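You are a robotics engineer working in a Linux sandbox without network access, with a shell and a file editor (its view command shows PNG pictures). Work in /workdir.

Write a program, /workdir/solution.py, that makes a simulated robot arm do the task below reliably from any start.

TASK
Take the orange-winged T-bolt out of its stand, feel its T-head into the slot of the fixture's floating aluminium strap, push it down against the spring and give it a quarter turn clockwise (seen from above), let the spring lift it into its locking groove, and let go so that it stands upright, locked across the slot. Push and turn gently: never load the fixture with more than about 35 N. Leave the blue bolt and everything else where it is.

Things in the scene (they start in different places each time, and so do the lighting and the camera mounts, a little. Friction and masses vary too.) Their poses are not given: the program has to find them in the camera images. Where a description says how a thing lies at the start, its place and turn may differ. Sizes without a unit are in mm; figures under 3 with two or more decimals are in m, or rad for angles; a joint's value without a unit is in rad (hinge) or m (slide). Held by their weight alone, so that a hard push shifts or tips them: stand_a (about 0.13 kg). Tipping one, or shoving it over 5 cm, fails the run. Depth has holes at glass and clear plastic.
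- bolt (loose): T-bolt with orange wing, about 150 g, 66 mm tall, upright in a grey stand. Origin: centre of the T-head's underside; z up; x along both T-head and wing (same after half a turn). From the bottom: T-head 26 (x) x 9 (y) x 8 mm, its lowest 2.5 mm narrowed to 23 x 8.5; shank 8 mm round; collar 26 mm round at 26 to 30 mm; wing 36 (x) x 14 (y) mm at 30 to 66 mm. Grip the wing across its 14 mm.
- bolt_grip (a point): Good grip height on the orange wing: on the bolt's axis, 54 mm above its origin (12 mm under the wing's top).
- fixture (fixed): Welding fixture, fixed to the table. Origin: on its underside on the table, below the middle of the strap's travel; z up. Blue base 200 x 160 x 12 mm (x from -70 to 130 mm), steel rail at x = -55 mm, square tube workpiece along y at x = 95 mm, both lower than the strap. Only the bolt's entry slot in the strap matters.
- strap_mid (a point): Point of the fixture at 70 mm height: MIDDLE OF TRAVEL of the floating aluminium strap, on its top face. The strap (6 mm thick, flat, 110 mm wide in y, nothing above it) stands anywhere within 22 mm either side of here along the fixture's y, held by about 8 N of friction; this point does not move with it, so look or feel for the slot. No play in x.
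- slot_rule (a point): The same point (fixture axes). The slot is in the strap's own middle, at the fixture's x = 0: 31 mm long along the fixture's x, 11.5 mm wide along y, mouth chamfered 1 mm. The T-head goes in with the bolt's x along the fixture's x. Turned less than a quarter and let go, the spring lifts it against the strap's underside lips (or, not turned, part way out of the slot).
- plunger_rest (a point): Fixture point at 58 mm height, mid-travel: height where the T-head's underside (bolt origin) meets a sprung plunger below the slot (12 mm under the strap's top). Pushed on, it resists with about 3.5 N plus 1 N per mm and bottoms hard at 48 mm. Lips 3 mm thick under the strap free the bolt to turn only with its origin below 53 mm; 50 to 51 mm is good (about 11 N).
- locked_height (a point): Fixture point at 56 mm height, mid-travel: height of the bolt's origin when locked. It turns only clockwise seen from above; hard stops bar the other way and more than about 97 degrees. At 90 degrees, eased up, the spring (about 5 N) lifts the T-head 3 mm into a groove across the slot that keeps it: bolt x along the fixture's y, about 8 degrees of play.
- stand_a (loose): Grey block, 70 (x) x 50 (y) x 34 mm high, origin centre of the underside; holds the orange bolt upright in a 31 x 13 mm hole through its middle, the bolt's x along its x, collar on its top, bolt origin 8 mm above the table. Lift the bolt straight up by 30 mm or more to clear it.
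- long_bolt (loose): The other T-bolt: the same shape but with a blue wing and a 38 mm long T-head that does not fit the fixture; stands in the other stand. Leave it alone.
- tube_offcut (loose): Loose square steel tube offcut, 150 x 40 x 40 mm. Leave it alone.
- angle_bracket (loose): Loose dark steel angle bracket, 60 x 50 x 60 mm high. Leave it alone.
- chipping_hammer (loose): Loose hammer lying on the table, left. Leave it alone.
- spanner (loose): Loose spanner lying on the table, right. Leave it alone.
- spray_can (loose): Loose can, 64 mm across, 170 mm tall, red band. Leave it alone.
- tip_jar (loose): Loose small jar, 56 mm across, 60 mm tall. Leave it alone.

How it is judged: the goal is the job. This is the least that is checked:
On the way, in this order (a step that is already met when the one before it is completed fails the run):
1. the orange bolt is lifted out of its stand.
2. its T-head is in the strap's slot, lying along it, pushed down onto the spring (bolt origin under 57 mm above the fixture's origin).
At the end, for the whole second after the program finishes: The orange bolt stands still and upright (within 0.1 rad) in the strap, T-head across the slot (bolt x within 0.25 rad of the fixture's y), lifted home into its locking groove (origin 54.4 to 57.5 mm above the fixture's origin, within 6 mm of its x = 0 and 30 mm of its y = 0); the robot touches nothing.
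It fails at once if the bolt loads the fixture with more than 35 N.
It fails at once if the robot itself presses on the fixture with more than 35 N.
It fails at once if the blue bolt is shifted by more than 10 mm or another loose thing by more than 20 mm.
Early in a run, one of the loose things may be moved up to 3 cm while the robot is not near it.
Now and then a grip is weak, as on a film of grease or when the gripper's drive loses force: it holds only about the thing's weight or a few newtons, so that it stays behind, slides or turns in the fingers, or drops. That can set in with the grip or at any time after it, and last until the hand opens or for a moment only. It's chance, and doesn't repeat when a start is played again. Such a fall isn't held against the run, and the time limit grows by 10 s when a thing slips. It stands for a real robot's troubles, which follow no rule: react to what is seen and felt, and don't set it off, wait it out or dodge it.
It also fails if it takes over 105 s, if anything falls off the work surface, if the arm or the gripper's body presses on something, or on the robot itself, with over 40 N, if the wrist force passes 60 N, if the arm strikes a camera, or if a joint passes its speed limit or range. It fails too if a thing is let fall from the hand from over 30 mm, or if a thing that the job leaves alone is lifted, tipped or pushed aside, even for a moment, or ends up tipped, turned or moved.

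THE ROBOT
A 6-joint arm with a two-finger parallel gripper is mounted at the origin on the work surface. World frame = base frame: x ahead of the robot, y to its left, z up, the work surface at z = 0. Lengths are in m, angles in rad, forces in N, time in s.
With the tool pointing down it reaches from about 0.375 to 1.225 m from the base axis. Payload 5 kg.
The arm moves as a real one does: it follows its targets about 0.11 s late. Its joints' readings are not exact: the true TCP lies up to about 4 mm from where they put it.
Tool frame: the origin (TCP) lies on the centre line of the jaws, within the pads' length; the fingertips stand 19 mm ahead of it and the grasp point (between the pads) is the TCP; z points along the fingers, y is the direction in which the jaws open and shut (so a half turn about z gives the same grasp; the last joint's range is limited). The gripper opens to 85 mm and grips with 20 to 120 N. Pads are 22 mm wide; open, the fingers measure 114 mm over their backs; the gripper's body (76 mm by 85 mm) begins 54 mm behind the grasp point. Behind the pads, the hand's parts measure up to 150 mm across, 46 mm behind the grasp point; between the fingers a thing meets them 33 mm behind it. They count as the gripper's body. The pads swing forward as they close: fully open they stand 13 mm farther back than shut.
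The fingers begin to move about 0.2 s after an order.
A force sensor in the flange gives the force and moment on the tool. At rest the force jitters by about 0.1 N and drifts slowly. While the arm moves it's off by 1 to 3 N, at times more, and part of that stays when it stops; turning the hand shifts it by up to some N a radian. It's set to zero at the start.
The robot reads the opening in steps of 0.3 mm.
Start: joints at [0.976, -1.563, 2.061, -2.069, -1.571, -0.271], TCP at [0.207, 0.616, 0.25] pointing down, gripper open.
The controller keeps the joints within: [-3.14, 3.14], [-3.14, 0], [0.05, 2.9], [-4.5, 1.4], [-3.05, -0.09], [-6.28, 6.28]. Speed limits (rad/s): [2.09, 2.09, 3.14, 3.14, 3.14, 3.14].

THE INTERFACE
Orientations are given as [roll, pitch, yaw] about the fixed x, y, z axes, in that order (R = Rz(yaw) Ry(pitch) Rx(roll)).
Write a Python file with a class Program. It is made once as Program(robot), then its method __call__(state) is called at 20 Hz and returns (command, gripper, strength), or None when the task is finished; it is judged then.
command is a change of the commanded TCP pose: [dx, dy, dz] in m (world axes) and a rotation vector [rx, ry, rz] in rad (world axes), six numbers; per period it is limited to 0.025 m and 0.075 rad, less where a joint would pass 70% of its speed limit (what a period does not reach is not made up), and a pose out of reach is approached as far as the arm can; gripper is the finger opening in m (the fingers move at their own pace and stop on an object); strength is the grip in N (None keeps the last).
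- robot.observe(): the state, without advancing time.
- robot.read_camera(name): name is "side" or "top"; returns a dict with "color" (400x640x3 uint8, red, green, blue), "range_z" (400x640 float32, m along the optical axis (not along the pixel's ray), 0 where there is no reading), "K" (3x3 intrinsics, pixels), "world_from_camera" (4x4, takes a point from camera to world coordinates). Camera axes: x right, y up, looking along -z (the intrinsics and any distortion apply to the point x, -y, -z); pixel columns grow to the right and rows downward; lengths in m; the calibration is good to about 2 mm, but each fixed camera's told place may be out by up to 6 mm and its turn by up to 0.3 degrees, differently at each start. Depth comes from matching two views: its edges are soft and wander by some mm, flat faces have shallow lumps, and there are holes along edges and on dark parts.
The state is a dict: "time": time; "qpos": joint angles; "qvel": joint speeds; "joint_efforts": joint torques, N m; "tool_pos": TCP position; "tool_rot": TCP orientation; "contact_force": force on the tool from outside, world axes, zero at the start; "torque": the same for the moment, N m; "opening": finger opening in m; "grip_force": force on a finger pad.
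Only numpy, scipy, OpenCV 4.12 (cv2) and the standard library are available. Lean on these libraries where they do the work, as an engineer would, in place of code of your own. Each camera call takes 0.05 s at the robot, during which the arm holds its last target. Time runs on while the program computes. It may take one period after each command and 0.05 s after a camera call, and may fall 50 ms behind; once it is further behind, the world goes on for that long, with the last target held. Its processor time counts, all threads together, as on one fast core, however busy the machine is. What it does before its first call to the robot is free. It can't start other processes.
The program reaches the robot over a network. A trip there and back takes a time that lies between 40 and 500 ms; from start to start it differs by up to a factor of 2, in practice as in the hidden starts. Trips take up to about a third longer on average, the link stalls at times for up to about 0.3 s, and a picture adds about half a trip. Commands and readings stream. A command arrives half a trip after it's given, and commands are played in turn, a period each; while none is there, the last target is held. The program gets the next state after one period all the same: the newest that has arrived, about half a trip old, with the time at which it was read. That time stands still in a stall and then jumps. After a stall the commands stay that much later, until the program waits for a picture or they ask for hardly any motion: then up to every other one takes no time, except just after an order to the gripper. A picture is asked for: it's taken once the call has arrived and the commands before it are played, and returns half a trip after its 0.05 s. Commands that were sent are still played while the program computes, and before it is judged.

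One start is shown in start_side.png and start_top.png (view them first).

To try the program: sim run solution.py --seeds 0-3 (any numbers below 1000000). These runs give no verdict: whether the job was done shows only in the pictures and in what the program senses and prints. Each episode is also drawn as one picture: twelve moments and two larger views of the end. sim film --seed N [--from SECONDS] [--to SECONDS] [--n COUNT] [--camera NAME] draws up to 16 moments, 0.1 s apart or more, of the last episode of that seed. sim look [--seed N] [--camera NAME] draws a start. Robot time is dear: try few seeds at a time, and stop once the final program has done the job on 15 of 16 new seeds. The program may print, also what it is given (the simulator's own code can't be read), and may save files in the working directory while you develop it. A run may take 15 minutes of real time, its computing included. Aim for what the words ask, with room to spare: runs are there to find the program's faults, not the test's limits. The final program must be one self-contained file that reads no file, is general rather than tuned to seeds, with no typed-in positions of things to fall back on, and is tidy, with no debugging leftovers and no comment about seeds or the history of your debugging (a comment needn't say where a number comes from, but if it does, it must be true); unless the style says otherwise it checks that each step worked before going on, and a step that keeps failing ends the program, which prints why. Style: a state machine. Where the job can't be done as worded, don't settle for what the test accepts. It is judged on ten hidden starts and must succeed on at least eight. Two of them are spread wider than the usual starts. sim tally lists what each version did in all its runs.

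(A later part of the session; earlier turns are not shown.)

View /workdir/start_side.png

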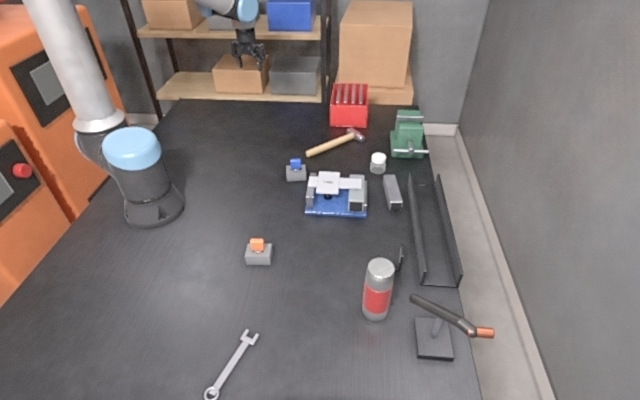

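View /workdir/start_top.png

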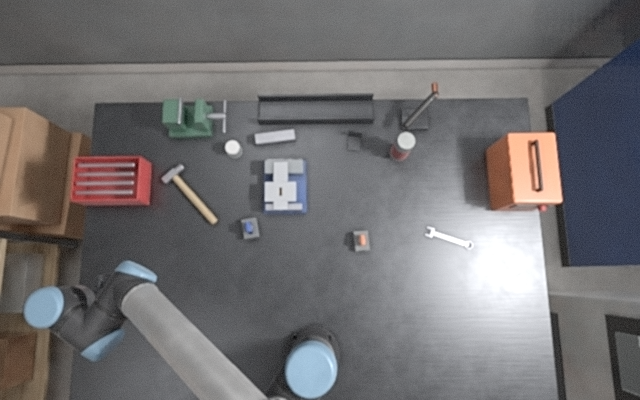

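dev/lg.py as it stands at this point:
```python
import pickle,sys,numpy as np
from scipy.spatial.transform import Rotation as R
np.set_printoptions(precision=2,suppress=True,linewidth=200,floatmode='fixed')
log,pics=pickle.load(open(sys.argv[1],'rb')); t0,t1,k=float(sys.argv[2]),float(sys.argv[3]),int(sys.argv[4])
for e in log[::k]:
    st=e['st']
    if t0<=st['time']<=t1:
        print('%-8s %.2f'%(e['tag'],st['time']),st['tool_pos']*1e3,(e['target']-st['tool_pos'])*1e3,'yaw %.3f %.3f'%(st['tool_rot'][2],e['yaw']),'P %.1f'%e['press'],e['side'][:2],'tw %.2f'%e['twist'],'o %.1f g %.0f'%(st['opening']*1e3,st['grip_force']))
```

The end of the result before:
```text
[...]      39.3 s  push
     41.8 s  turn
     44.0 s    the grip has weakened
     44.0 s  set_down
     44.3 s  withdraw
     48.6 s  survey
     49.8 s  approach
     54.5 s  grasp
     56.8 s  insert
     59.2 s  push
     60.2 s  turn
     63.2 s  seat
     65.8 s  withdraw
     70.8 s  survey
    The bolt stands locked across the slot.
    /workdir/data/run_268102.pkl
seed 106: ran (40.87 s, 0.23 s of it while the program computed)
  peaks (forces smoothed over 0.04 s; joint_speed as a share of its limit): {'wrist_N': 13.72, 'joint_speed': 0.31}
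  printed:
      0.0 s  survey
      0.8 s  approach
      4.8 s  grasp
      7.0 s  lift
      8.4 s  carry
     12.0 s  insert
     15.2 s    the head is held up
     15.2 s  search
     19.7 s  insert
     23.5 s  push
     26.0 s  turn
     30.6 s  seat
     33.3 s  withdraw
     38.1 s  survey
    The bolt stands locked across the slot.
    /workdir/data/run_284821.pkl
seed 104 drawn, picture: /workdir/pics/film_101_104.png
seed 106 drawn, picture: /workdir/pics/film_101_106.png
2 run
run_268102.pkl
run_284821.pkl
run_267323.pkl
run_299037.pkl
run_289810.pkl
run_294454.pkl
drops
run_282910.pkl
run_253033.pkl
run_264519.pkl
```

```bash
cd /workdir && python dev/lg.py data/run_268102.pkl 10.5 26.5 3
```

```bash
cd /workdir && python dev/lg.py data/run_284821.pkl 11.5 33.5 4; echo; python dev/lg.py data/run_268102.pkl 38 45 4;  python dev/lg.py data/run_268102.pkl 56 66 4
```

```text
carry    10.60 [491.52  24.37 146.46] [  0.17   1.93 -12.99] yaw -0.368 -0.368 P -1.5 [0.03 0.01] tw 0.02 o 12.8 g 64
carry    10.76 [491.51  25.74 137.34] [ 0.17  0.56 -3.87] yaw -0.368 -0.368 P -1.4 [0.03 0.05] tw 0.01 o 12.8 g 64
carry    10.91 [491.47  26.31 133.66] [ 0.21 -0.01 -0.20] yaw -0.368 -0.368 P -1.9 [0.04 0.05] tw 0.02 o 12.8 g 64
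carry    11.05 [491.56  26.34 133.37] [ 0.12 -0.04  0.09] yaw -0.368 -0.368 P -1.8 [0.00 0.04] tw 0.00 o 12.8 g 64
insert   11.21 [491.59  26.33 133.37] [ 0.10 -0.03 -0.50] yaw -0.368 -0.368 P 0.1 [ 0.01 -0.01] tw -0.00 o 12.8 g 64
insert   11.36 [491.59  26.33 133.37] [ 0.09 -0.03 -1.20] yaw -0.368 -0.368 P 0.1 [0.00 0.01] tw 0.00 o 12.8 g 64
insert   11.49 [491.61  26.34 133.01] [ 0.08 -0.03 -1.20] yaw -0.368 -0.368 P 0.2 [ 0.02 -0.02] tw -0.00 o 12.8 g 64
insert   11.65 [491.58  26.34 132.23] [ 0.10 -0.04 -1.20] yaw -0.368 -0.368 P 0.2 [-0.01 -0.01] tw -0.00 o 12.8 g 64
insert   11.80 [491.60  26.34 131.82] [ 0.09 -0.03 -1.20] yaw -0.368 -0.368 P 0.0 [0.02 0.01] tw -0.01 o 12.8 g 64
insert   11.95 [491.59  26.34 131.14] [ 0.10 -0.03 -1.20] yaw -0.368 -0.368 P 0.4 [ 0.02 -0.01] tw -0.01 o 12.8 g 64
insert   12.10 [491.60  26.34 130.65] [ 0.09 -0.03 -1.20] yaw -0.368 -0.368 P 0.3 [0.01 0.00] tw -0.01 o 12.8 g 64
insert   12.26 [491.59  26.34 129.98] [ 0.09 -0.03 -1.20] yaw -0.368 -0.368 P 0.1 [ 0.01 -0.01] tw -0.00 o 12.8 g 64
insert   12.40 [491.59  26.34 129.46] [ 0.10 -0.04 -1.20] yaw -0.368 -0.368 P 0.6 [0.02 0.01] tw 0.00 o 12.8 g 64
insert   12.56 [491.96  26.23 129.19] [-0.30  0.08 -0.70] yaw -0.368 -0.368 P 10.3 [-1.79  0.59] tw 0.00 o 12.8 g 66
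insert   12.71 [492.36  26.11 129.07] [-0.79  0.23 -0.70] yaw -0.368 -0.368 P 16.9 [-3.04  0.98] tw -0.00 o 12.8 g 67
insert   12.84 [492.33  26.12 129.14] [-0.84  0.25 -0.70] yaw -0.368 -0.368 P 13.2 [-1.60  0.66] tw 0.00 o 12.8 g 66
insert   13.00 [492.30  26.13 129.13] [-0.83  0.25 -0.70] yaw -0.368 -0.368 P 14.2 [-1.38  0.60] tw 0.01 o 12.8 g 67
insert   13.16 [492.23  26.15 129.14] [-0.76  0.23 -0.70] yaw -0.368 -0.368 P 12.2 [-0.26  0.31] tw -0.01 o 12.8 g 66
insert   13.30 [492.20  26.16 129.14] [-0.74  0.22 -0.70] yaw -0.368 -0.368 P 11.8 [0.03 0.25] tw -0.01 o 12.8 g 66
insert   13.46 [492.21  26.16 129.16] [-0.74  0.22 -0.70] yaw -0.368 -0.368 P 11.4 [0.22 0.19] tw -0.01 o 12.8 g 66
search   13.61 [492.20  26.16 129.16] [-0.74  0.22 -0.40] yaw -0.368 -0.368 P 11.2 [0.27 0.17] tw -0.00 o 12.8 g 66
search   13.75 [492.19  26.16 129.15] [-0.72  0.22 -0.40] yaw -0.368 -0.368 P 11.4 [0.35 0.16] tw -0.01 o 12.8 g 66
search   13.90 [492.05  26.20 129.23] [-0.58  0.18 -0.48] yaw -0.368 -0.368 P 6.9 [ 1.30 -0.28] tw -0.00 o 12.8 g 66
search   14.05 [491.99  26.22 129.24] [-0.52  0.16  0.22] yaw -0.368 -0.368 P 6.8 [ 1.20 -0.25] tw -0.01 o 12.8 g 66
search   14.21 [491.98  26.21 129.24] [-0.52  0.17  0.92] yaw -0.368 -0.368 P 7.2 [ 1.26 -0.27] tw -0.01 o 12.8 g 66
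search   14.33 [491.77  26.28 129.36] [-0.30  0.09  0.80] yaw -0.368 -0.368 P 1.3 [ 0.26 -0.07] tw -0.00 o 12.8 g 65
search   14.51 [491.41  26.40 130.02] [0.28 0.54 0.14] yaw -0.368 -0.368 P 0.1 [ 0.03 -0.02] tw 0.01 o 12.8 g 65
search   14.65 [491.38  26.41 130.07] [0.52 1.09 0.09] yaw -0.368 -0.368 P 0.0 [0.00 0.00] tw 0.01 o 12.8 g 65
search   14.81 [491.54  26.84 130.06] [0.53 1.08 0.09] yaw -0.368 -0.368 P -0.0 [ 0.01 -0.02] tw 0.00 o 12.8 g 65
search   14.96 [491.76  27.44 130.06] [0.53 1.08 0.10] yaw -0.368 -0.368 P -0.4 [0.04 0.04] tw 0.01 o 12.8 g 65
search   15.09 [491.90  27.78 130.06] [0.53 1.08 0.10] yaw -0.368 -0.368 P 0.1 [-0.00 -0.02] tw 0.01 o 12.8 g 65
search   15.25 [492.14  28.42 130.07] [0.53 1.08 0.09] yaw -0.368 -0.368 P 0.1 [0.01 0.01] tw 0.01 o 12.8 g 65
search   15.41 [492.30  28.81 130.07] [0.52 1.08 0.09] yaw -0.368 -0.368 P -0.1 [ 0.03 -0.01] tw 0.00 o 12.8 g 65
search   15.56 [492.53  29.41 130.07] [0.52 1.08 0.09] yaw -0.368 -0.368 P -0.1 [0.02 0.03] tw 0.00 o 12.8 g 65
search   15.71 [492.69  29.83 130.06] [-0.27 -0.99  0.09] yaw -0.368 -0.368 P 0.1 [ 0.00 -0.01] tw 0.01 o 12.8 g 65
search   15.83 [492.85  30.25 130.07] [-2.32 -6.31  0.09] yaw -0.368 -0.368 P 0.2 [0.06 0.16] tw 0.01 o 12.8 g 65
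search   16.01 [492.36  28.95 130.07] [-2.08 -5.65  0.09] yaw -0.368 -0.368 P -0.0 [0.07 0.17] tw -0.00 o 12.8 g 65
search   16.10 [491.47  26.65 130.06] [-1.19 -3.36 -1.30] yaw -0.368 -0.368 P -0.4 [0.03 0.03] tw -0.00 o 12.8 g 65
search   16.31 [490.24  23.46 130.07] [ 0.04 -0.16 -1.31] yaw -0.368 -0.368 P -0.3 [ 0.01 -0.04] tw -0.01 o 12.8 g 65
search   16.46 [490.20  23.35 129.13] [ 0.08 -0.05 -0.37] yaw -0.368 -0.368 P 0.0 [0.00 0.02] tw -0.00 o 12.8 g 65
search   16.61 [490.17  23.34 128.68] [ 0.11 -0.04  0.08] yaw -0.368 -0.368 P 0.3 [0.03 0.01] tw -0.00 o 12.8 g 65
search   16.76 [490.18  23.34 128.66] [ 0.10 -0.04  0.09] yaw -0.368 -0.368 P -0.3 [0.02 0.02] tw 0.00 o 12.8 g 65
insert   16.89 [490.19  23.34 128.67] [ 0.09 -0.04 -0.81] yaw -0.368 -0.368 P -0.5 [0.01 0.01] tw 0.00 o 12.8 g 65
insert   17.03 [490.19  23.34 128.66] [ 0.09 -0.04 -1.20] yaw -0.368 -0.368 P 0.1 [0.02 0.01] tw -0.00 o 12.8 g 65
insert   17.21 [490.19  23.33 127.94] [ 0.09 -0.03 -1.20] yaw -0.368 -0.368 P 0.2 [0.04 0.00] tw -0.00 o 12.8 g 65
insert   17.36 [490.17  23.34 127.38] [ 0.11 -0.04 -1.20] yaw -0.368 -0.368 P -0.4 [0.03 0.01] tw -0.01 o 12.8 g 65
insert   17.51 [490.19  23.33 126.80] [ 0.09 -0.03 -1.20] yaw -0.368 -0.368 P 0.0 [0.03 0.00] tw -0.01 o 12.8 g 65
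insert   17.58 [490.18  23.34 126.45] [ 0.10 -0.04 -1.20] yaw -0.368 -0.368 P -0.2 [-0.01 -0.01] tw 0.00 o 12.8 g 65
insert   17.79 [490.18  23.33 125.73] [ 0.09 -0.03 -1.20] yaw -0.368 -0.368 P -0.2 [ 0.02 -0.00] tw 0.00 o 12.8 g 65
insert   17.96 [490.18  23.34 125.17] [ 0.10 -0.04 -1.20] yaw -0.368 -0.368 P 0.1 [-0.00 -0.02] tw 0.00 o 12.8 g 65
insert   18.11 [490.18  23.34 124.54] [ 0.10 -0.04 -1.20] yaw -0.368 -0.368 P -0.1 [0.01 0.00] tw -0.00 o 12.8 g 65
insert   18.25 [490.18  23.33 124.02] [ 0.09 -0.04 -1.20] yaw -0.368 -0.368 P -0.1 [ 0.02 -0.00] tw 0.00 o 12.8 g 65
insert   18.41 [490.18  23.34 123.38] [ 0.10 -0.04 -1.20] yaw -0.368 -0.368 P -0.0 [ 0.02 -0.02] tw -0.00 o 12.8 g 65
insert   18.56 [490.18  23.34 122.86] [ 0.09 -0.04 -1.20] yaw -0.368 -0.368 P -0.3 [ 0.00 -0.01] tw -0.00 o 12.8 g 65
insert   18.71 [490.18  23.34 122.25] [ 0.10 -0.04 -1.20] yaw -0.368 -0.368 P -0.1 [-0.04 -0.01] tw -0.00 o 12.8 g 65
insert   18.85 [490.18  23.34 121.72] [ 0.10 -0.04 -1.20] yaw -0.368 -0.368 P 0.2 [ 0.00 -0.01] tw -0.00 o 12.8 g 65
insert   19.00 [490.18  23.34 121.12] [ 0.10 -0.04 -1.20] yaw -0.368 -0.368 P -0.2 [0.03 0.01] tw 0.00 o 12.8 g 65
insert   19.16 [490.18  23.34 120.52] [ 0.10 -0.04 -1.20] yaw -0.368 -0.368 P 0.2 [ 0.02 -0.02] tw 0.00 o 12.8 g 65
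insert   19.30 [490.18  23.34 119.97] [ 0.10 -0.04 -1.20] yaw -0.368 -0.368 P -0.1 [ 0.02 -0.02] tw -0.01 o 12.8 g 65
insert   19.46 [490.18  23.34 119.37] [ 0.10 -0.04 -1.20] yaw -0.368 -0.368 P 0.1 [0.02 0.01] tw 0.00 o 12.8 g 65
insert   19.57 [490.18  23.34 118.92] [ 0.10 -0.04 -1.20] yaw -0.368 -0.368 P -0.2 [ 0.01 -0.00] tw 0.00 o 12.8 g 65
insert   19.76 [490.18  23.34 118.22] [ 0.10 -0.04 -1.20] yaw -0.368 -0.368 P -0.2 [0.02 0.01] tw 0.00 o 12.8 g 65
insert   19.91 [490.19  23.33 117.69] [ 0.09 -0.04 -1.20] yaw -0.368 -0.368 P 0.2 [ 0.02 -0.00] tw 0.00 o 12.8 g 65
insert   20.05 [490.30  23.30 117.21] [-0.02 -0.00 -1.20] yaw -0.368 -0.368 P 3.0 [-0.46  0.16] tw -0.01 o 12.8 g 65
insert   20.18 [490.36  23.28 116.77] [-0.08  0.02 -1.20] yaw -0.368 -0.368 P 3.6 [-0.58  0.14] tw 0.00 o 12.8 g 65
insert   20.36 [490.38  23.28 116.20] [-0.11  0.02 -1.20] yaw -0.368 -0.368 P 4.2 [-0.67  0.18] tw 0.00 o 12.8 g 65
insert   20.49 [490.40  23.27 115.82] [-0.12  0.03 -1.20] yaw -0.368 -0.368 P 4.7 [-0.71  0.23] tw -0.01 o 12.8 g 65
insert   20.64 [490.42  23.26 115.32] [-0.14  0.04 -1.20] yaw -0.368 -0.368 P 5.6 [-0.92  0.28] tw -0.00 o 12.8 g 65
insert   20.81 [490.45  23.25 114.86] [-0.17  0.04 -1.20] yaw -0.368 -0.368 P 5.3 [-0.91  0.26] tw -0.00 o 12.8 g 65
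push     20.95 [490.46  23.25 114.45] [-0.19  0.05 -1.20] yaw -0.368 -0.368 P 5.9 [-1.13  0.31] tw -0.01 o 12.8 g 65
push     21.11 [490.49  23.24 113.98] [-0.23  0.06 -1.32] yaw -0.368 -0.368 P 7.0 [-1.18  0.35] tw -0.00 o 12.8 g 65
push     21.24 [490.51  23.23 113.62] [-0.25  0.08 -1.33] yaw -0.368 -0.368 P 6.9 [-1.22  0.37] tw 0.00 o 12.8 g 65
push     21.38 [490.52  23.23 113.13] [-0.27  0.08 -1.15] yaw -0.368 -0.368 P 7.5 [-1.34  0.40] tw 0.00 o 12.8 g 65
push     21.56 [490.53  23.23 112.77] [-0.31  0.09 -1.35] yaw -0.368 -0.368 P 8.0 [-1.25  0.39] tw 0.00 o 12.8 g 65
push     21.71 [490.55  23.22 112.26] [-0.35  0.10 -1.36] yaw -0.368 -0.368 P 8.2 [-1.42  0.41] tw -0.00 o 12.8 g 65
push     21.86 [490.54  23.23 111.76] [-0.36  0.10 -1.37] yaw -0.368 -0.368 P 8.7 [-1.53  0.46] tw 0.00 o 12.8 g 66
push     22.01 [490.54  23.23 111.37] [-0.40  0.11 -1.38] yaw -0.368 -0.368 P 9.0 [-1.69  0.50] tw 0.01 o 12.8 g 66
push     22.16 [490.54  23.22 110.86] [-0.43  0.13 -1.39] yaw -0.368 -0.368 P 10.1 [-1.69  0.52] tw -0.00 o 12.8 g 66
push     22.31 [490.53  23.23 110.48] [-0.47  0.14 -1.40] yaw -0.368 -0.368 P 10.0 [-1.75  0.52] tw 0.01 o 12.8 g 66
push     22.44 [490.53  23.23 110.05] [-0.51  0.15 -1.41] yaw -0.368 -0.368 P 10.7 [-1.73  0.52] tw -0.00 o 12.8 g 66
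push     22.61 [490.52  23.23 109.63] [-0.53  0.16 -1.42] yaw -0.368 -0.368 P 11.1 [-1.69  0.53] tw -0.00 o 12.8 g 66
push     22.74 [490.51  23.23 109.27] [-0.57  0.17 -1.43] yaw -0.368 -0.368 P 11.8 [-1.71  0.53] tw 0.00 o 12.8 g 66
push     22.90 [490.50  23.23 108.83] [-0.59  0.18 -1.44] yaw -0.368 -0.368 P 12.1 [-1.64  0.53] tw 0.00 o 12.8 g 66
push     23.05 [490.50  23.24 108.47] [-0.59  0.18 -0.30] yaw -0.368 -0.368 P 12.1 [-1.64  0.54] tw -0.00 o 12.8 g 66
push     23.21 [490.47  23.25 108.18] [-0.56  0.16 -0.00] yaw -0.368 -0.368 P 12.5 [-1.21  0.52] tw 0.00 o 12.8 g 66
push     23.33 [490.47  23.25 108.65] [-0.56  0.16 -0.47] yaw -0.368 -0.368 P 11.6 [-1.43  0.48] tw 0.00 o 12.8 g 66
set_down 23.48 [490.46  23.25 108.73] [-0.58  0.17  0.35] yaw -0.368 -0.368 P 12.0 [-1.31  0.46] tw -0.00 o 12.8 g 66
set_down 23.65 [490.46  23.25 108.77] [-0.59  0.18  0.70] yaw -0.368 -0.368 P 11.3 [-1.17  0.46] tw -0.00 o 12.8 g 66
set_down 23.81 [490.43  23.26 109.45] [-0.56  0.17  0.69] yaw -0.368 -0.368 P 11.1 [-1.08  0.43] tw 0.00 o 12.8 g 66
set_down 23.96 [490.43  23.26 109.97] [-0.57  0.17  0.70] yaw -0.368 -0.368 P 10.6 [-0.53  0.29] tw 0.00 o 12.8 g 66
set_down 24.10 [490.41  23.27 110.48] [-0.55  0.16  0.70] yaw -0.368 -0.368 P 9.9 [-0.27  0.26] tw 0.01 o 12.8 g 66
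set_down 24.25 [490.41  23.27 111.07] [-0.55  0.16  0.70] yaw -0.368 -0.368 P 9.4 [-0.01  0.18] tw 0.00 o 12.8 g 66
set_down 24.41 [490.40  23.27 111.60] [-0.54  0.16  0.70] yaw -0.368 -0.368 P 8.4 [0.29 0.15] tw 0.00 o 12.8 g 66
set_down 24.56 [490.39  23.27 112.16] [-0.53  0.16  0.70] yaw -0.368 -0.368 P 7.9 [0.48 0.08] tw 0.01 o 12.8 g 66
set_down 24.71 [490.38  23.27 112.68] [-0.52  0.16  0.70] yaw -0.368 -0.368 P 7.3 [0.77 0.03] tw 0.01 o 12.8 g 66
set_down 24.86 [490.36  23.28 113.20] [-0.50  0.15  0.70] yaw -0.368 -0.368 P 7.1 [ 0.99 -0.03] tw 0.01 o 12.8 g 66
set_down 25.01 [490.36  23.28 113.71] [-0.49  0.15  0.70] yaw -0.368 -0.368 P 6.4 [ 1.25 -0.08] tw 0.01 o 12.8 g 66
set_down 25.15 [490.33  23.29 114.19] [-0.45  0.14  0.70] yaw -0.368 -0.368 P 5.3 [ 1.15 -0.17] tw 0.00 o 12.8 g 66
set_down 25.27 [490.29  23.30 114.55] [-0.41  0.13  0.70] yaw -0.368 -0.368 P 5.4 [ 1.06 -0.23] tw 0.00 o 12.8 g 66
set_down 25.46 [490.27  23.30 115.12] [-0.38  0.12  0.70] yaw -0.368 -0.368 P 4.7 [ 1.04 -0.25] tw -0.00 o 12.8 g 65
set_down 25.61 [490.23  23.32 115.50] [-0.34  0.11  0.70] yaw -0.368 -0.368 P 4.3 [ 0.93 -0.23] tw -0.00 o 12.8 g 65
set_down 25.76 [490.21  23.33 116.01] [-0.31  0.10  0.70] yaw -0.368 -0.368 P 3.7 [ 0.94 -0.24] tw -0.01 o 12.8 g 65
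set_down 25.89 [490.16  23.34 116.32] [-0.26  0.09  0.70] yaw -0.368 -0.368 P 3.4 [ 0.80 -0.21] tw 0.00 o 12.8 g 65
set_down 26.02 [490.13  23.35 116.73] [-0.24  0.07  0.70] yaw -0.368 -0.368 P 2.8 [ 0.77 -0.19] tw 0.00 o 12.8 g 65
withdraw 26.21 [490.09  23.36 117.17] [-0.20  0.06  0.00] yaw -0.368 -0.368 P 2.3 [ 0.67 -0.17] tw 0.00 o 12.8 g 65
withdraw 26.33 [489.94  23.42 117.38] [-0.04  0.01 -0.21] yaw -0.368 -0.368 P -0.5 [ 0.18 -0.01] tw 0.00 o 12.8 g 65
withdraw 26.50 [489.83  23.45 117.34] [ 0.06 -0.03 -0.17] yaw -0.368 -0.368 P 2.1 [-0.54  0.15] tw 0.00 o 12.8 g 65
```

```text
carry    11.68 [595.55  37.03 132.99] [ 0.29  0.23 -0.86] yaw -0.032 -0.032 P -2.5 [0.07 0.09] tw -0.00 o 13.1 g 58
carry    11.88 [595.69  37.29 131.99] [ 0.16 -0.03  0.15] yaw -0.032 -0.032 P -2.1 [0.06 0.03] tw 0.00 o 13.1 g 58
insert   12.07 [595.71  37.29 131.99] [ 0.13 -0.03 -0.75] yaw -0.032 -0.032 P 0.1 [ 0.00 -0.01] tw 0.01 o 13.1 g 58
insert   12.28 [595.73  37.30 131.72] [ 0.11 -0.04 -1.20] yaw -0.032 -0.032 P -0.2 [ 0.00 -0.03] tw 0.00 o 13.1 g 58
insert   12.47 [595.71  37.29 130.89] [ 0.13 -0.03 -1.20] yaw -0.032 -0.032 P -0.6 [ 0.02 -0.01] tw 0.00 o 13.1 g 58
insert   12.68 [595.71  37.29 130.02] [ 0.13 -0.03 -1.16] yaw -0.032 -0.032 P -0.2 [-0.00  0.00] tw 0.00 o 13.1 g 58
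insert   12.88 [595.72  37.30 129.25] [ 0.13 -0.04 -1.20] yaw -0.032 -0.032 P -0.1 [-0.01 -0.02] tw -0.01 o 13.1 g 58
insert   13.07 [595.71  37.30 128.37] [ 0.14 -0.04 -1.20] yaw -0.032 -0.032 P 0.2 [-0.00  0.01] tw -0.01 o 13.1 g 58
insert   13.28 [595.72  37.29 127.57] [ 0.12 -0.03 -1.20] yaw -0.032 -0.032 P 0.3 [-0.00  0.01] tw -0.00 o 13.1 g 58
insert   13.45 [595.72  37.29 126.82] [ 0.13 -0.03 -1.20] yaw -0.032 -0.032 P -0.3 [-0.00 -0.00] tw -0.01 o 13.1 g 58
insert   13.68 [595.71  37.29 125.85] [ 0.13 -0.03 -1.11] yaw -0.032 -0.032 P -0.1 [-0.03 -0.00] tw 0.00 o 13.1 g 58
insert   13.88 [595.72  37.29 125.18] [ 0.13 -0.03 -1.20] yaw -0.032 -0.032 P -0.3 [-0.05 -0.00] tw -0.01 o 13.1 g 58
insert   14.08 [595.72  37.29 124.28] [ 0.12 -0.03 -1.20] yaw -0.032 -0.032 P 2.2 [-0.42  0.08] tw -0.01 o 13.1 g 59
insert   14.28 [596.15  37.19 124.04] [-0.32  0.07 -0.70] yaw -0.032 -0.032 P 10.1 [-1.70  0.26] tw -0.02 o 13.1 g 60
insert   14.48 [596.55  37.10 123.92] [-0.81  0.17 -0.70] yaw -0.032 -0.032 P 13.6 [-1.98  0.20] tw -0.02 o 13.1 g 61
insert   14.68 [596.47  37.11 123.97] [-0.73  0.17 -0.70] yaw -0.032 -0.032 P 12.5 [-0.76 -0.01] tw -0.01 o 13.1 g 60
insert   14.88 [596.42  37.12 124.00] [-0.69  0.16 -0.70] yaw -0.032 -0.032 P 11.2 [-0.05 -0.20] tw -0.00 o 13.1 g 60
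insert   15.08 [596.42  37.11 124.00] [-0.69  0.17 -0.70] yaw -0.032 -0.032 P 11.0 [-0.04 -0.22] tw -0.01 o 13.1 g 60
search   15.25 [596.42  37.11 124.00] [-0.68  0.17 -0.40] yaw -0.032 -0.032 P 11.0 [ 0.07 -0.24] tw 0.00 o 13.1 g 60
search   15.48 [596.41  37.11 124.00] [-0.68  0.16 -0.40] yaw -0.032 -0.032 P 10.6 [ 0.13 -0.22] tw -0.01 o 13.1 g 60
search   15.68 [596.27  37.14 124.10] [-0.53  0.14 -0.49] yaw -0.032 -0.032 P 7.2 [ 1.04 -0.34] tw 0.01 o 13.1 g 60
search   15.86 [596.26  37.15 124.11] [-0.52  0.13  0.89] yaw -0.032 -0.032 P 6.7 [ 1.22 -0.39] tw 0.01 o 13.1 g 60
search   16.08 [595.93  37.22 124.33] [-0.19  0.06  0.67] yaw -0.032 -0.032 P -0.4 [ 0.05 -0.03] tw -0.00 o 13.1 g 58
search   16.28 [595.62  37.31 124.86] [0.14 0.57 0.14] yaw -0.032 -0.032 P -0.6 [ 0.00 -0.01] tw -0.01 o 13.1 g 58
search   16.48 [595.60  37.35 124.86] [0.18 1.19 0.14] yaw -0.032 -0.032 P -0.7 [ 0.01 -0.07] tw 0.00 o 13.1 g 58
search   16.66 [595.62  38.18 124.86] [0.18 1.19 0.15] yaw -0.032 -0.032 P -0.4 [0.01 0.04] tw -0.00 o 13.1 g 58
search   16.85 [595.65  38.72 124.87] [0.17 1.20 0.13] yaw -0.032 -0.032 P -0.5 [ 0.05 -0.04] tw -0.00 o 13.1 g 58
search   17.06 [595.67  39.54 124.87] [0.17 1.20 0.13] yaw -0.032 -0.032 P -0.3 [0.03 0.01] tw -0.01 o 13.1 g 58
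search   17.28 [595.69  40.28 124.86] [0.18 1.19 0.14] yaw -0.032 -0.032 P -0.3 [0.01 0.01] tw -0.01 o 13.1 g 58
search   17.48 [595.73  40.97 124.87] [ 0.12 -0.24  0.13] yaw -0.032 -0.032 P -0.4 [ 0.02 -0.00] tw -0.00 o 13.1 g 58
search   17.68 [595.73  41.49 124.86] [-0.08 -6.81  0.14] yaw -0.032 -0.032 P -0.5 [-0.00  0.11] tw 0.00 o 13.1 g 58
search   17.88 [595.63  38.20 124.86] [-0.00 -4.22 -1.26] yaw -0.032 -0.032 P -0.3 [ 0.03 -0.17] tw -0.01 o 13.1 g 58
search   18.07 [595.55  34.55 124.68] [ 0.07 -0.57 -1.07] yaw -0.032 -0.032 P -0.6 [ 0.02 -0.12] tw -0.02 o 13.1 g 58
search   18.27 [596.06  33.91 124.18] [-0.43  0.07 -0.57] yaw -0.032 -0.032 P 10.9 [-1.68  0.57] tw -0.02 o 13.1 g 60
search   18.48 [596.11  33.89 124.18] [-0.48  0.09  0.13] yaw -0.032 -0.032 P 11.4 [-2.01  0.64] tw -0.03 o 13.1 g 60
search   18.68 [596.11  33.89 124.18] [-0.33  4.36  0.83] yaw -0.032 -0.032 P 11.2 [-1.99  0.62] tw -0.03 o 13.1 g 60
search   18.84 [595.57  34.23 124.58] [0.27 6.34 0.42] yaw -0.032 -0.032 P -0.8 [-0.06 -0.17] tw -0.02 o 13.1 g 59
search   19.07 [595.68  39.51 124.87] [ 0.17  1.06 -1.27] yaw -0.032 -0.032 P 0.0 [0.03 0.18] tw 0.00 o 13.1 g 59
search   19.10 [595.69  39.98 124.87] [ 0.16  0.59 -1.26] yaw -0.032 -0.032 P -0.2 [0.02 0.12] tw 0.01 o 13.1 g 59
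search   19.48 [595.69  40.61 123.49] [ 0.15 -0.03  0.12] yaw -0.032 -0.032 P -0.4 [-0.01  0.00] tw -0.00 o 13.1 g 59
search   19.68 [595.71  40.61 123.47] [ 0.13 -0.04  0.14] yaw -0.032 -0.032 P -0.4 [-0.01  0.00] tw -0.01 o 13.1 g 59
insert   19.88 [595.71  40.61 123.47] [ 0.13 -0.03 -1.07] yaw -0.032 -0.032 P -0.2 [-0.02  0.01] tw -0.01 o 13.1 g 59
insert   20.08 [595.72  40.60 123.01] [ 0.13 -0.03 -1.20] yaw -0.032 -0.032 P -0.3 [-0.01 -0.02] tw -0.01 o 13.1 g 59
insert   20.27 [595.69  40.61 122.17] [ 0.15 -0.04 -1.20] yaw -0.032 -0.032 P -0.3 [ 0.03 -0.02] tw 0.00 o 13.1 g 59
insert   20.48 [595.71  40.61 121.35] [ 0.13 -0.03 -1.20] yaw -0.032 -0.032 P -0.3 [-0.02 -0.02] tw -0.00 o 13.1 g 59
insert   20.68 [595.71  40.60 120.61] [ 0.14 -0.03 -1.20] yaw -0.032 -0.032 P -0.5 [-0.02 -0.05] tw -0.01 o 13.1 g 59
insert   20.88 [595.71  40.61 119.78] [ 0.14 -0.04 -1.20] yaw -0.032 -0.032 P -0.5 [ 0.01 -0.05] tw -0.01 o 13.1 g 59
insert   21.08 [595.72  40.61 119.00] [ 0.12 -0.03 -1.20] yaw -0.032 -0.032 P -0.7 [ 0.00 -0.06] tw -0.02 o 13.1 g 59
insert   21.25 [595.71  40.61 118.31] [ 0.14 -0.04 -1.20] yaw -0.032 -0.032 P -0.3 [ 0.03 -0.07] tw -0.00 o 13.1 g 59
insert   21.46 [595.71  40.61 117.48] [ 0.14 -0.03 -1.20] yaw -0.032 -0.032 P -0.3 [ 0.01 -0.11] tw -0.01 o 13.1 g 59
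insert   21.68 [595.72  40.60 116.67] [ 0.13 -0.03 -1.20] yaw -0.032 -0.032 P -0.1 [ 0.00 -0.11] tw -0.01 o 13.1 g 59
insert   21.87 [595.71  40.60 115.91] [ 0.13 -0.02 -1.20] yaw -0.032 -0.032 P -0.4 [-0.02 -0.12] tw -0.02 o 13.1 g 59
insert   22.08 [595.71  40.60 115.07] [ 0.13 -0.03 -1.20] yaw -0.032 -0.032 P -0.3 [-0.03 -0.11] tw -0.01 o 13.1 g 59
insert   22.28 [595.71  40.60 114.27] [ 0.13 -0.03 -1.20] yaw -0.032 -0.032 P -0.1 [-0.01 -0.11] tw -0.02 o 13.1 g 59
insert   22.48 [595.71  40.61 113.51] [ 0.13 -0.03 -1.20] yaw -0.032 -0.032 P -0.3 [-0.01 -0.11] tw -0.00 o 13.1 g 59
insert   22.65 [595.71  40.60 112.87] [ 0.14 -0.03 -1.20] yaw -0.032 -0.032 P -0.1 [-0.03 -0.13] tw -0.01 o 13.1 g 59
insert   22.88 [595.85  40.57 112.13] [-0.01  0.00 -1.20] yaw -0.032 -0.032 P 3.4 [-0.46  0.09] tw -0.01 o 13.1 g 59
insert   23.07 [595.91  40.56 111.51] [-0.07  0.01 -1.20] yaw -0.032 -0.032 P 4.0 [-0.57  0.13] tw -0.01 o 13.1 g 59
insert   23.27 [595.94  40.56 110.90] [-0.10  0.02 -1.20] yaw -0.032 -0.032 P 4.3 [-0.65  0.11] tw -0.00 o 13.1 g 59
push     23.47 [595.97  40.55 110.31] [-0.13  0.02 -1.20] yaw -0.032 -0.032 P 4.6 [-0.77  0.12] tw -0.01 o 13.1 g 59
push     23.68 [596.01  40.55 109.73] [-0.17  0.03 -1.31] yaw -0.032 -0.032 P 6.0 [-0.87  0.18] tw -0.01 o 13.1 g 59
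push     23.85 [596.03  40.54 109.19] [-0.19  0.03 -1.33] yaw -0.032 -0.032 P 6.4 [-0.96  0.21] tw -0.00 o 13.1 g 59
push     24.07 [596.07  40.53 108.54] [-0.23  0.05 -1.33] yaw -0.032 -0.032 P 6.7 [-1.07  0.23] tw -0.01 o 13.1 g 59
push     24.28 [596.10  40.52 107.94] [-0.27  0.05 -1.34] yaw -0.032 -0.032 P 7.2 [-1.16  0.26] tw -0.01 o 13.1 g 59
push     24.46 [596.12  40.53 107.45] [-0.30  0.05 -1.36] yaw -0.032 -0.032 P 8.1 [-1.15  0.21] tw -0.00 o 13.1 g 59
push     24.67 [596.14  40.51 106.88] [-0.34  0.07 -1.37] yaw -0.032 -0.032 P 8.4 [-1.37  0.27] tw -0.00 o 13.1 g 59
push     24.87 [596.15  40.51 106.30] [-0.39  0.08 -1.37] yaw -0.032 -0.032 P 8.7 [-1.46  0.32] tw -0.01 o 13.1 g 60
push     25.07 [596.15  40.51 105.77] [-0.43  0.09 -1.38] yaw -0.032 -0.032 P 9.4 [-1.57  0.34] tw -0.01 o 13.1 g 60
push     25.28 [596.14  40.52 105.22] [-0.46  0.09 -1.40] yaw -0.032 -0.032 P 10.2 [-1.62  0.34] tw -0.01 o 13.1 g 60
push     25.48 [596.14  40.52 104.73] [-0.51  0.10 -1.41] yaw -0.032 -0.032 P 10.4 [-1.66  0.31] tw -0.00 o 13.1 g 60
push     25.67 [596.14  40.51 104.25] [-0.52  0.11 -0.29] yaw -0.032 -0.032 P 11.0 [-1.67  0.32] tw -0.01 o 13.1 g 60
push     25.88 [596.11  40.52 104.16] [-0.49  0.10 -0.20] yaw -0.032 -0.032 P 11.2 [-1.50  0.32] tw -0.01 o 13.1 g 60
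turn     26.06 [596.10  40.52 104.48] [-0.49  0.10 -0.52] yaw -0.032 -0.082 P 10.4 [-1.39  0.27] tw -0.01 o 13.1 g 60
turn     26.27 [596.18  40.50 104.55] [-0.56  0.12 -0.59] yaw -0.050 -0.100 P 10.5 [-0.26 -0.01] tw 0.01 o 13.1 g 60
turn     26.48 [596.25  40.47 104.60] [-0.63  0.15 -0.63] yaw -0.083 -0.133 P 11.0 [-0.04 -0.09] tw 0.00 o 13.1 g 60
turn     26.68 [596.26  40.47 104.61] [-0.64  0.15 -0.64] yaw -0.120 -0.170 P 10.0 [ 0.01 -0.11] tw 0.01 o 13.1 g 60
turn     26.87 [596.26  40.46 104.61] [-0.64  0.16 -0.64] yaw -0.142 -0.192 P 10.5 [ 0.02 -0.10] tw 0.00 o 13.1 g 60
turn     27.08 [596.25  40.47 104.60] [-0.63  0.15 -0.64] yaw -0.175 -0.225 P 10.9 [-0.01 -0.13] tw 0.00 o 13.1 g 60
turn     27.27 [596.26  40.47 104.60] [-0.64  0.15 -0.64] yaw -0.202 -0.289 P 10.7 [-0.01 -0.12] tw 0.00 o 13.1 g 60
turn     27.48 [596.26  40.47 104.61] [-0.64  0.15 -0.65] yaw -0.233 -0.399 P 11.1 [-0.00 -0.14] tw 0.01 o 13.1 g 60
turn     27.67 [596.26  40.47 104.60] [-0.64  0.15 -0.64] yaw -0.315 -0.488 P 10.0 [-0.04 -0.18] tw 0.01 o 13.1 g 60
turn     27.88 [596.25  40.47 104.60] [-0.63  0.15 -0.64] yaw -0.418 -0.550 P 10.6 [-0.02 -0.15] tw -0.00 o 13.1 g 60
turn     28.08 [596.26  40.46 104.60] [-0.64  0.16 -0.64] yaw -0.480 -0.660 P 10.4 [-0.11 -0.42] tw -0.00 o 13.1 g 60
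turn     28.27 [596.25  40.42 104.60] [-0.63  0.20 -0.64] yaw -0.567 -0.739 P 9.7 [-0.29 -1.37] tw -0.01 o 13.1 g 60
turn     28.47 [596.25  40.35 104.62] [-0.63  0.26 -0.65] yaw -0.666 -0.841 P 9.9 [-0.50 -2.34] tw -0.01 o 13.1 g 60
turn     28.68 [596.24  40.29 104.61] [-0.64  0.25 -0.65] yaw -0.765 -0.930 P 10.6 [-0.74 -3.33] tw -0.02 o 13.1 g 60
turn     28.87 [596.24  40.22 104.61] [-0.66  0.19 -0.65] yaw -0.849 -0.990 P 10.7 [-0.86 -3.99] tw -0.03 o 13.1 g 60
turn     29.07 [596.21  40.10 104.61] [-0.67  0.15 -0.65] yaw -0.938 -1.061 P 10.0 [-0.98 -4.49] tw -0.04 o 13.1 g 60
turn     29.28 [596.19  40.00 104.61] [-0.68  0.10 -0.65] yaw -1.010 -1.157 P 10.4 [-0.80 -3.84] tw -0.04 o 13.1 g 60
turn     29.48 [596.15  39.89 104.60] [-0.66  0.11 -0.64] yaw -1.081 -1.259 P 10.4 [-0.64 -2.99] tw -0.05 o 13.1 g 60
turn     29.68 [596.13  39.79 104.61] [-0.65  0.17 -0.64] yaw -1.176 -1.355 P 10.4 [-0.59 -2.45] tw -0.05 o 13.1 g 60
turn     29.88 [596.11  39.72 104.61] [-0.64  0.21 -0.64] yaw -1.276 -1.456 P 10.2 [-0.51 -2.28] tw -0.07 o 13.1 g 60
turn     30.05 [596.10  39.68 104.61] [-0.64  0.23 -0.65] yaw -1.362 -1.542 P 10.7 [-0.53 -2.25] tw -0.08 o 13.1 g 60
turn     30.27 [596.09  39.66 104.60] [-0.63  0.23 -0.64] yaw -1.466 -1.603 P 10.1 [-0.53 -2.27] tw -0.08 o 13.1 g 60
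turn     30.48 [596.09  39.65 104.61] [-0.64  0.23 -0.64] yaw -1.568 -1.603 P 11.0 [-0.48 -2.11] tw -0.10 o 13.1 g 60
seat     30.68 [596.09  39.63 104.61] [-0.64  0.22 -0.05] yaw -1.602 -1.603 P 10.7 [-0.46 -1.96] tw -0.10 o 13.1 g 60
seat     30.88 [596.08  39.63 104.71] [-0.64  0.20  0.30] yaw -1.603 -1.603 P 10.0 [-0.22 -1.85] tw -0.10 o 13.1 g 60
seat     31.07 [596.07  39.62 105.37] [-0.63  0.18  0.33] yaw -1.603 -1.603 P 9.3 [ 0.06 -1.69] tw -0.10 o 13.1 g 60
seat     31.27 [596.06  39.60 105.93] [-0.62  0.20  0.36] yaw -1.603 -1.603 P 8.4 [ 0.42 -1.52] tw -0.10 o 13.1 g 60
seat     31.47 [596.05  39.60 106.49] [-0.60  0.19  0.37] yaw -1.603 -1.603 P 8.1 [ 0.69 -1.48] tw -0.11 o 13.1 g 60
seat     31.68 [596.03  39.60 107.07] [-0.58  0.18  0.28] yaw -1.603 -1.603 P 7.7 [ 0.98 -1.49] tw -0.10 o 13.1 g 60
seat     31.88 [596.02  39.60 107.54] [-0.55  0.17  0.42] yaw -1.603 -1.603 P 7.1 [ 1.18 -1.48] tw -0.10 o 13.1 g 60
seat     32.07 [596.00  39.60 108.16] [-0.52  0.15  0.45] yaw -1.603 -1.603 P 6.3 [ 1.11 -1.49] tw -0.10 o 13.1 g 59
seat     32.28 [595.95  39.58 108.76] [-0.46  0.14  0.16] yaw -1.603 -1.603 P 5.9 [ 1.02 -1.47] tw -0.10 o 13.1 g 59
seat     32.45 [595.94  39.58 109.04] [-0.44  0.14  0.19] yaw -1.603 -1.603 P 5.3 [ 0.90 -1.41] tw -0.11 o 13.1 g 59
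seat     32.67 [595.91  39.57 109.46] [-0.40  0.14  0.19] yaw -1.603 -1.603 P 5.4 [ 0.83 -1.35] tw -0.10 o 13.1 g 59
seat     32.88 [595.88  39.58 109.72] [-0.37  0.13  0.21] yaw -1.603 -1.603 P 4.7 [ 0.79 -1.35] tw -0.10 o 13.1 g 59
seat     33.08 [595.85  39.57 110.08] [-0.34  0.13  0.23] yaw -1.603 -1.603 P 4.3 [ 0.74 -1.37] tw -0.11 o 13.1 g 59
withdraw 33.28 [595.73  39.60 110.30] [-0.21  0.10 -0.10] yaw -1.603 -1.603 P 0.8 [ 1.27 -1.61] tw -0.11 o 13.1 g 59
withdraw 33.45 [595.53  39.62 110.36] [-0.02  0.07 -0.16] yaw -1.603 -1.603 P -2.9 [ 1.85 -1.89] tw -0.11 o 13.1 g 58

grasp    38.16 [488.98  26.94 112.02] [-0.02  0.02 -0.02] yaw -0.368 -0.368 P 0.2 [0.55 1.51] tw 0.00 o 15.5 g 2
grasp    38.36 [488.95  26.77 112.04] [-0.04  0.07 -0.04] yaw -0.369 -0.368 P 1.2 [-1.75 -3.45] tw -0.04 o 13.1 g 62
insert   38.55 [488.93  26.75 112.04] [-0.10 -0.05 -0.94] yaw -0.368 -0.368 P 2.9 [-1.42 -2.88] tw -0.04 o 13.1 g 62
insert   38.76 [488.94  26.66 111.87] [-0.16 -0.06 -1.20] yaw -0.368 -0.368 P 4.1 [-1.26 -1.72] tw -0.03 o 13.1 g 62
insert   38.96 [488.91  26.59 111.05] [-0.15  0.00 -1.20] yaw -0.368 -0.368 P 4.7 [-0.83 -0.43] tw -0.02 o 13.1 g 62
insert   39.16 [488.91  26.56 110.47] [-0.15  0.03 -1.20] yaw -0.368 -0.368 P 4.7 [-0.76  0.14] tw -0.02 o 13.1 g 62
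push     39.33 [488.92  26.55 109.97] [-0.16  0.05 -1.25] yaw -0.368 -0.368 P 5.3 [-0.88  0.25] tw -0.01 o 13.1 g 62
push     39.55 [488.94  26.54 109.25] [-0.18  0.05 -1.32] yaw -0.368 -0.368 P 6.2 [-0.99  0.30] tw -0.01 o 13.1 g 62
push     39.76 [488.98  26.53 108.67] [-0.23  0.07 -1.33] yaw -0.368 -0.368 P 6.5 [-1.17  0.30] tw -0.01 o 13.1 g 62
push     39.97 [488.99  26.52 108.02] [-0.26  0.08 -1.34] yaw -0.368 -0.368 P 7.2 [-1.34  0.37] tw -0.01 o 13.1 g 63
push     40.15 [489.02  26.52 107.41] [-0.31  0.09 -1.36] yaw -0.368 -0.368 P 8.1 [-1.26  0.37] tw -0.00 o 13.1 g 63
push     40.36 [489.03  26.51 106.81] [-0.35  0.10 -1.37] yaw -0.368 -0.368 P 8.6 [-1.47  0.42] tw -0.01 o 13.1 g 63
push     40.49 [489.03  26.51 106.38] [-0.38  0.11 -1.38] yaw -0.368 -0.368 P 9.1 [-1.59  0.41] tw 0.00 o 13.1 g 63
push     40.77 [489.02  26.51 105.69] [-0.41  0.12 -1.39] yaw -0.368 -0.368 P 9.6 [-1.70  0.45] tw 0.00 o 13.1 g 63
push     40.97 [489.03  26.51 105.33] [-0.47  0.14 -1.40] yaw -0.368 -0.368 P 10.3 [-1.77  0.45] tw -0.01 o 13.1 g 63
push     41.16 [489.02  26.51 104.64] [-0.51  0.15 -1.41] yaw -0.368 -0.368 P 10.5 [-1.64  0.47] tw 0.00 o 13.1 g 63
push     41.37 [489.00  26.51 104.07] [-0.53  0.16 -0.50] yaw -0.368 -0.368 P 11.5 [-1.63  0.47] tw -0.00 o 13.1 g 63
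push     41.57 [488.99  26.51 103.52] [-0.52  0.16  0.05] yaw -0.368 -0.368 P 11.7 [-1.49  0.46] tw -0.01 o 13.1 g 63
push     41.75 [488.99  26.52 104.02] [-0.51  0.15 -0.45] yaw -0.368 -0.368 P 11.1 [-1.46  0.42] tw -0.01 o 13.1 g 63
turn     41.96 [488.99  26.52 104.07] [-0.51  0.15 -0.50] yaw -0.368 -0.418 P 11.2 [-1.38  0.42] tw -0.00 o 13.1 g 63
turn     42.08 [489.03  26.51 104.10] [-0.56  0.16 -0.53] yaw -0.383 -0.433 P 10.9 [-0.33  0.23] tw 0.01 o 13.1 g 63
turn     42.37 [489.12  26.48 104.17] [-0.65  0.19 -0.59] yaw -0.420 -0.470 P 10.8 [-0.04  0.12] tw 0.01 o 13.1 g 63
turn     42.55 [489.13  26.47 104.18] [-0.66  0.20 -0.61] yaw -0.456 -0.506 P 10.9 [0.08 0.10] tw 0.01 o 13.1 g 63
turn     42.74 [489.14  26.47 104.19] [-0.67  0.20 -0.61] yaw -0.479 -0.529 P 11.1 [0.06 0.08] tw 0.01 o 13.1 g 63
turn     42.96 [489.14  26.47 104.17] [-0.66  0.20 -0.60] yaw -0.514 -0.564 P 11.5 [0.06 0.09] tw 0.01 o 13.1 g 63
turn     43.17 [489.14  26.47 104.18] [-0.67  0.20 -0.61] yaw -0.547 -0.654 P 10.7 [0.06 0.09] tw 0.01 o 13.1 g 63
turn     43.37 [489.14  26.46 104.18] [-0.67  0.21 -0.61] yaw -0.594 -0.764 P 10.9 [0.08 0.11] tw 0.02 o 13.1 g 63
turn     43.57 [489.14  26.47 104.18] [-0.66  0.20 -0.61] yaw -0.698 -0.874 P 10.6 [0.10 0.10] tw 0.02 o 13.1 g 63
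turn     43.73 [489.12  26.46 104.17] [-0.65  0.21 -0.60] yaw -0.789 -0.969 P 9.3 [0.41 1.10] tw 0.01 o 13.1 g 64
set_down 43.97 [488.65  26.61 103.75] [-0.18  0.06 -0.69] yaw -0.917 -0.969 P 4.8 [-0.15 -0.03] tw 0.03 o 13.6 g 30
set_down 44.17 [488.67  26.61 103.28] [-0.20  0.06  0.70] yaw -0.966 -0.969 P 4.2 [-0.03 -0.06] tw 0.04 o 13.6 g 30
withdraw 44.36 [488.48  26.72 103.50] [-0.01 -0.05 -0.28] yaw -0.969 -0.969 P -0.7 [1.55 0.80] tw 0.04 o 13.6 g 29
withdraw 44.56 [488.61  26.66 103.62] [-0.14  0.01 -0.41] yaw -0.969 -0.969 P 4.3 [-0.17  0.14] tw 0.03 o 13.6 g 30
withdraw 44.74 [488.49  26.67 103.25] [-0.01  0.00 -0.03] yaw -0.969 -0.969 P 0.9 [0.00 0.05] tw 0.03 o 28.3 g 0
withdraw 44.96 [488.49  26.67 103.24] [-0.01  0.00 -0.02] yaw -0.969 -0.969 P 1.4 [0.01 0.01] tw 0.02 o 40.0 g 0
grasp    56.17 [489.38  28.69 112.00] [-0.00 -0.00  0.00] yaw -1.005 -1.005 P -0.2 [-0.01  0.01] tw -0.00 o 40.0 g 0
grasp    56.38 [489.39  28.69 112.01] [-0.01 -0.00 -0.01] yaw -1.005 -1.005 P 0.1 [0.00 0.01] tw 0.00 o 34.0 g 0
grasp    56.57 [489.49  28.42 112.16] [-0.18  0.09 -0.16] yaw -1.005 -1.005 P 4.3 [-3.07 -4.17] tw -0.02 o 12.8 g 62
insert   56.77 [489.48  28.39 112.17] [-0.30 -0.08 -0.47] yaw -1.005 -1.005 P 5.8 [-2.74 -4.03] tw -0.03 o 12.8 g 62
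insert   56.97 [489.42  28.23 112.18] [-0.32 -0.06 -1.20] yaw -1.005 -1.005 P 4.3 [-1.19 -2.36] tw -0.02 o 12.8 g 62
insert   57.17 [489.48  28.06 111.56] [-0.46  0.06 -0.70] yaw -1.005 -1.005 P 8.6 [-1.59 -0.70] tw -0.01 o 12.8 g 62
insert   57.38 [489.44  28.00 111.58] [-0.44  0.12 -0.70] yaw -1.005 -1.005 P 8.5 [-1.07  0.04] tw -0.01 o 12.8 g 62
insert   57.46 [489.44  27.99 111.37] [-0.43  0.12 -0.70] yaw -1.005 -1.005 P 8.7 [-0.98  0.20] tw -0.01 o 12.8 g 62
insert   57.77 [489.43  27.99 111.29] [-0.42  0.12 -0.70] yaw -1.005 -1.005 P 8.6 [-0.70  0.25] tw -0.00 o 12.8 g 62
insert   57.98 [489.44  27.98 111.12] [-0.44  0.14 -0.70] yaw -1.005 -1.005 P 8.8 [-1.09  0.26] tw -0.00 o 12.8 g 62
insert   58.17 [489.44  27.98 110.96] [-0.45  0.14 -0.70] yaw -1.005 -1.005 P 8.8 [-1.13  0.26] tw -0.00 o 12.8 g 62
insert   58.38 [489.44  27.98 110.79] [-0.46  0.14 -0.70] yaw -1.005 -1.005 P 9.2 [-1.17  0.28] tw -0.00 o 12.8 g 62
insert   58.58 [489.44  27.98 110.63] [-0.48  0.14 -0.70] yaw -1.005 -1.005 P 9.4 [-1.19  0.28] tw -0.01 o 12.8 g 63
insert   58.77 [489.43  27.98 110.48] [-0.48  0.15 -0.70] yaw -1.005 -1.005 P 9.7 [-1.19  0.28] tw -0.00 o 12.8 g 63
insert   58.96 [489.43  27.98 110.34] [-0.50  0.15 -0.70] yaw -1.005 -1.005 P 9.6 [-1.20  0.29] tw -0.01 o 12.8 g 63
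insert   59.16 [489.42  27.98 110.20] [-0.50  0.15 -0.70] yaw -1.005 -1.005 P 9.7 [-1.17  0.30] tw -0.01 o 12.8 g 63
push     59.37 [489.41  27.98 110.06] [-0.51  0.16 -1.37] yaw -1.005 -1.005 P 9.7 [-1.16  0.29] tw -0.01 o 12.8 g 63
push     59.57 [489.42  27.98 109.53] [-0.54  0.16 -1.40] yaw -1.005 -1.005 P 10.6 [-1.30  0.33] tw -0.00 o 12.8 g 63
push     59.77 [489.42  27.98 109.05] [-0.56  0.17 -0.50] yaw -1.005 -1.005 P 11.3 [-1.54  0.33] tw -0.01 o 12.8 g 63
push     59.94 [489.42  27.98 108.55] [-0.56  0.17 -0.01] yaw -1.005 -1.005 P 11.8 [-1.60  0.35] tw -0.01 o 12.8 g 63
push     60.17 [489.41  27.98 109.02] [-0.55  0.17 -0.48] yaw -1.005 -1.005 P 10.5 [-1.13  0.29] tw -0.01 o 12.8 g 63
turn     60.38 [489.40  27.99 109.07] [-0.54  0.16 -0.52] yaw -1.005 -1.055 P 10.3 [-1.03  0.30] tw -0.01 o 12.8 g 63
turn     60.58 [489.51  27.94 109.15] [-0.65  0.21 -0.60] yaw -1.042 -1.092 P 10.3 [-0.06  0.01] tw 0.01 o 12.8 g 63
turn     60.76 [489.54  27.94 109.17] [-0.68  0.21 -0.63] yaw -1.059 -1.109 P 10.4 [0.09 0.06] tw 0.01 o 12.8 g 63
turn     60.97 [489.55  27.95 109.18] [-0.69  0.20 -0.63] yaw -1.097 -1.147 P 10.5 [0.16 0.08] tw 0.01 o 12.8 g 63
turn     61.17 [489.55  27.94 109.17] [-0.69  0.21 -0.63] yaw -1.127 -1.177 P 11.4 [0.20 0.06] tw 0.01 o 12.8 g 63
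turn     61.37 [489.54  27.94 109.17] [-0.68  0.21 -0.63] yaw -1.154 -1.204 P 10.8 [0.20 0.06] tw 0.02 o 12.8 g 63
turn     61.56 [489.55  27.94 109.17] [-0.69  0.21 -0.63] yaw -1.184 -1.294 P 10.7 [0.20 0.06] tw 0.01 o 12.8 g 63
turn     61.77 [489.55  27.94 109.17] [-0.69  0.21 -0.63] yaw -1.230 -1.404 P 11.0 [0.22 0.05] tw 0.03 o 12.8 g 63
turn     61.98 [489.55  27.93 109.18] [-0.69  0.22 -0.64] yaw -1.333 -1.513 P 11.1 [0.24 0.01] tw 0.02 o 12.8 g 63
turn     62.17 [489.55  27.93 109.18] [-0.69  0.22 -0.63] yaw -1.438 -1.609 P 10.4 [ 0.27 -0.01] tw 0.03 o 12.8 g 63
turn     62.38 [489.56  27.94 109.19] [-0.70  0.21 -0.64] yaw -1.544 -1.719 P 10.5 [ 0.28 -0.06] tw 0.03 o 12.8 g 63
turn     62.54 [489.56  27.94 109.18] [-0.70  0.21 -0.64] yaw -1.630 -1.810 P 10.3 [ 0.29 -0.10] tw 0.03 o 12.8 g 63
turn     62.77 [489.56  27.93 109.18] [-0.70  0.22 -0.64] yaw -1.749 -1.920 P 11.0 [ 0.23 -0.17] tw 0.05 o 12.8 g 63
turn     62.98 [489.55  27.93 109.18] [-0.69  0.22 -0.64] yaw -1.850 -1.939 P 10.9 [ 0.21 -0.17] tw 0.04 o 12.8 g 63
turn     63.13 [489.78  27.82 109.34] [-0.87  0.30 -0.79] yaw -1.924 -1.939 P 9.2 [ 3.13 -1.62] tw 0.08 o 12.8 g 63
seat     63.37 [489.90  27.77 109.42] [-0.83  0.27  0.31] yaw -1.939 -1.939 P 9.8 [ 3.50 -1.82] tw 0.09 o 12.8 g 63
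seat     63.54 [489.93  27.75 109.68] [-0.73  0.22  0.33] yaw -1.939 -1.939 P 9.2 [ 3.23 -1.57] tw 0.09 o 12.8 g 63
seat     63.76 [489.98  27.71 110.45] [-0.71  0.23  0.34] yaw -1.939 -1.939 P 9.1 [ 2.55 -1.13] tw 0.07 o 12.8 g 62
seat     63.96 [490.01  27.70 110.99] [-0.67  0.21  0.38] yaw -1.939 -1.939 P 8.1 [ 2.24 -0.83] tw 0.07 o 12.8 g 62
seat     64.17 [490.03  27.69 111.60] [-0.64  0.21  0.40] yaw -1.939 -1.939 P 7.4 [ 2.21 -0.79] tw 0.06 o 12.8 g 62
seat     64.37 [490.03  27.69 112.19] [-0.58  0.19  0.48] yaw -1.939 -1.939 P 5.5 [ 2.62 -0.86] tw 0.06 o 12.8 g 62
seat     64.58 [490.10  27.66 112.79] [-0.53  0.18  0.17] yaw -1.939 -1.939 P 5.8 [ 2.58 -0.93] tw -0.00 o 12.8 g 62
seat     64.77 [490.17  27.62 113.19] [-0.50  0.17  0.19] yaw -1.939 -1.939 P 5.3 [ 2.78 -1.08] tw -0.00 o 12.8 g 62
seat     64.97 [490.24  27.60 113.70] [-0.48  0.16  0.21] yaw -1.939 -1.939 P 4.9 [ 2.63 -1.08] tw -0.00 o 12.8 g 62
seat     65.17 [490.28  27.59 114.02] [-0.44  0.14  0.21] yaw -1.939 -1.939 P 4.7 [ 2.37 -0.97] tw 0.00 o 12.8 g 62
seat     65.37 [490.32  27.56 114.42] [-0.42  0.14  0.23] yaw -1.939 -1.939 P 4.2 [ 2.09 -0.85] tw -0.00 o 12.8 g 62
seat     65.57 [490.34  27.56 114.81] [-0.40  0.13  0.24] yaw -1.939 -1.939 P 3.9 [ 1.98 -0.77] tw 0.01 o 12.8 g 62
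withdraw 65.78 [490.34  27.55 115.15] [-0.37  0.12 -0.10] yaw -1.939 -1.939 P 0.6 [ 3.13 -0.95] tw -0.00 o 12.8 g 61
withdraw 65.94 [490.23  27.57 115.26] [-0.26  0.11 -0.21] yaw -1.939 -1.939 P -8.1 [ 7.29 -2.21] tw 0.01 o 12.8 g 60
```

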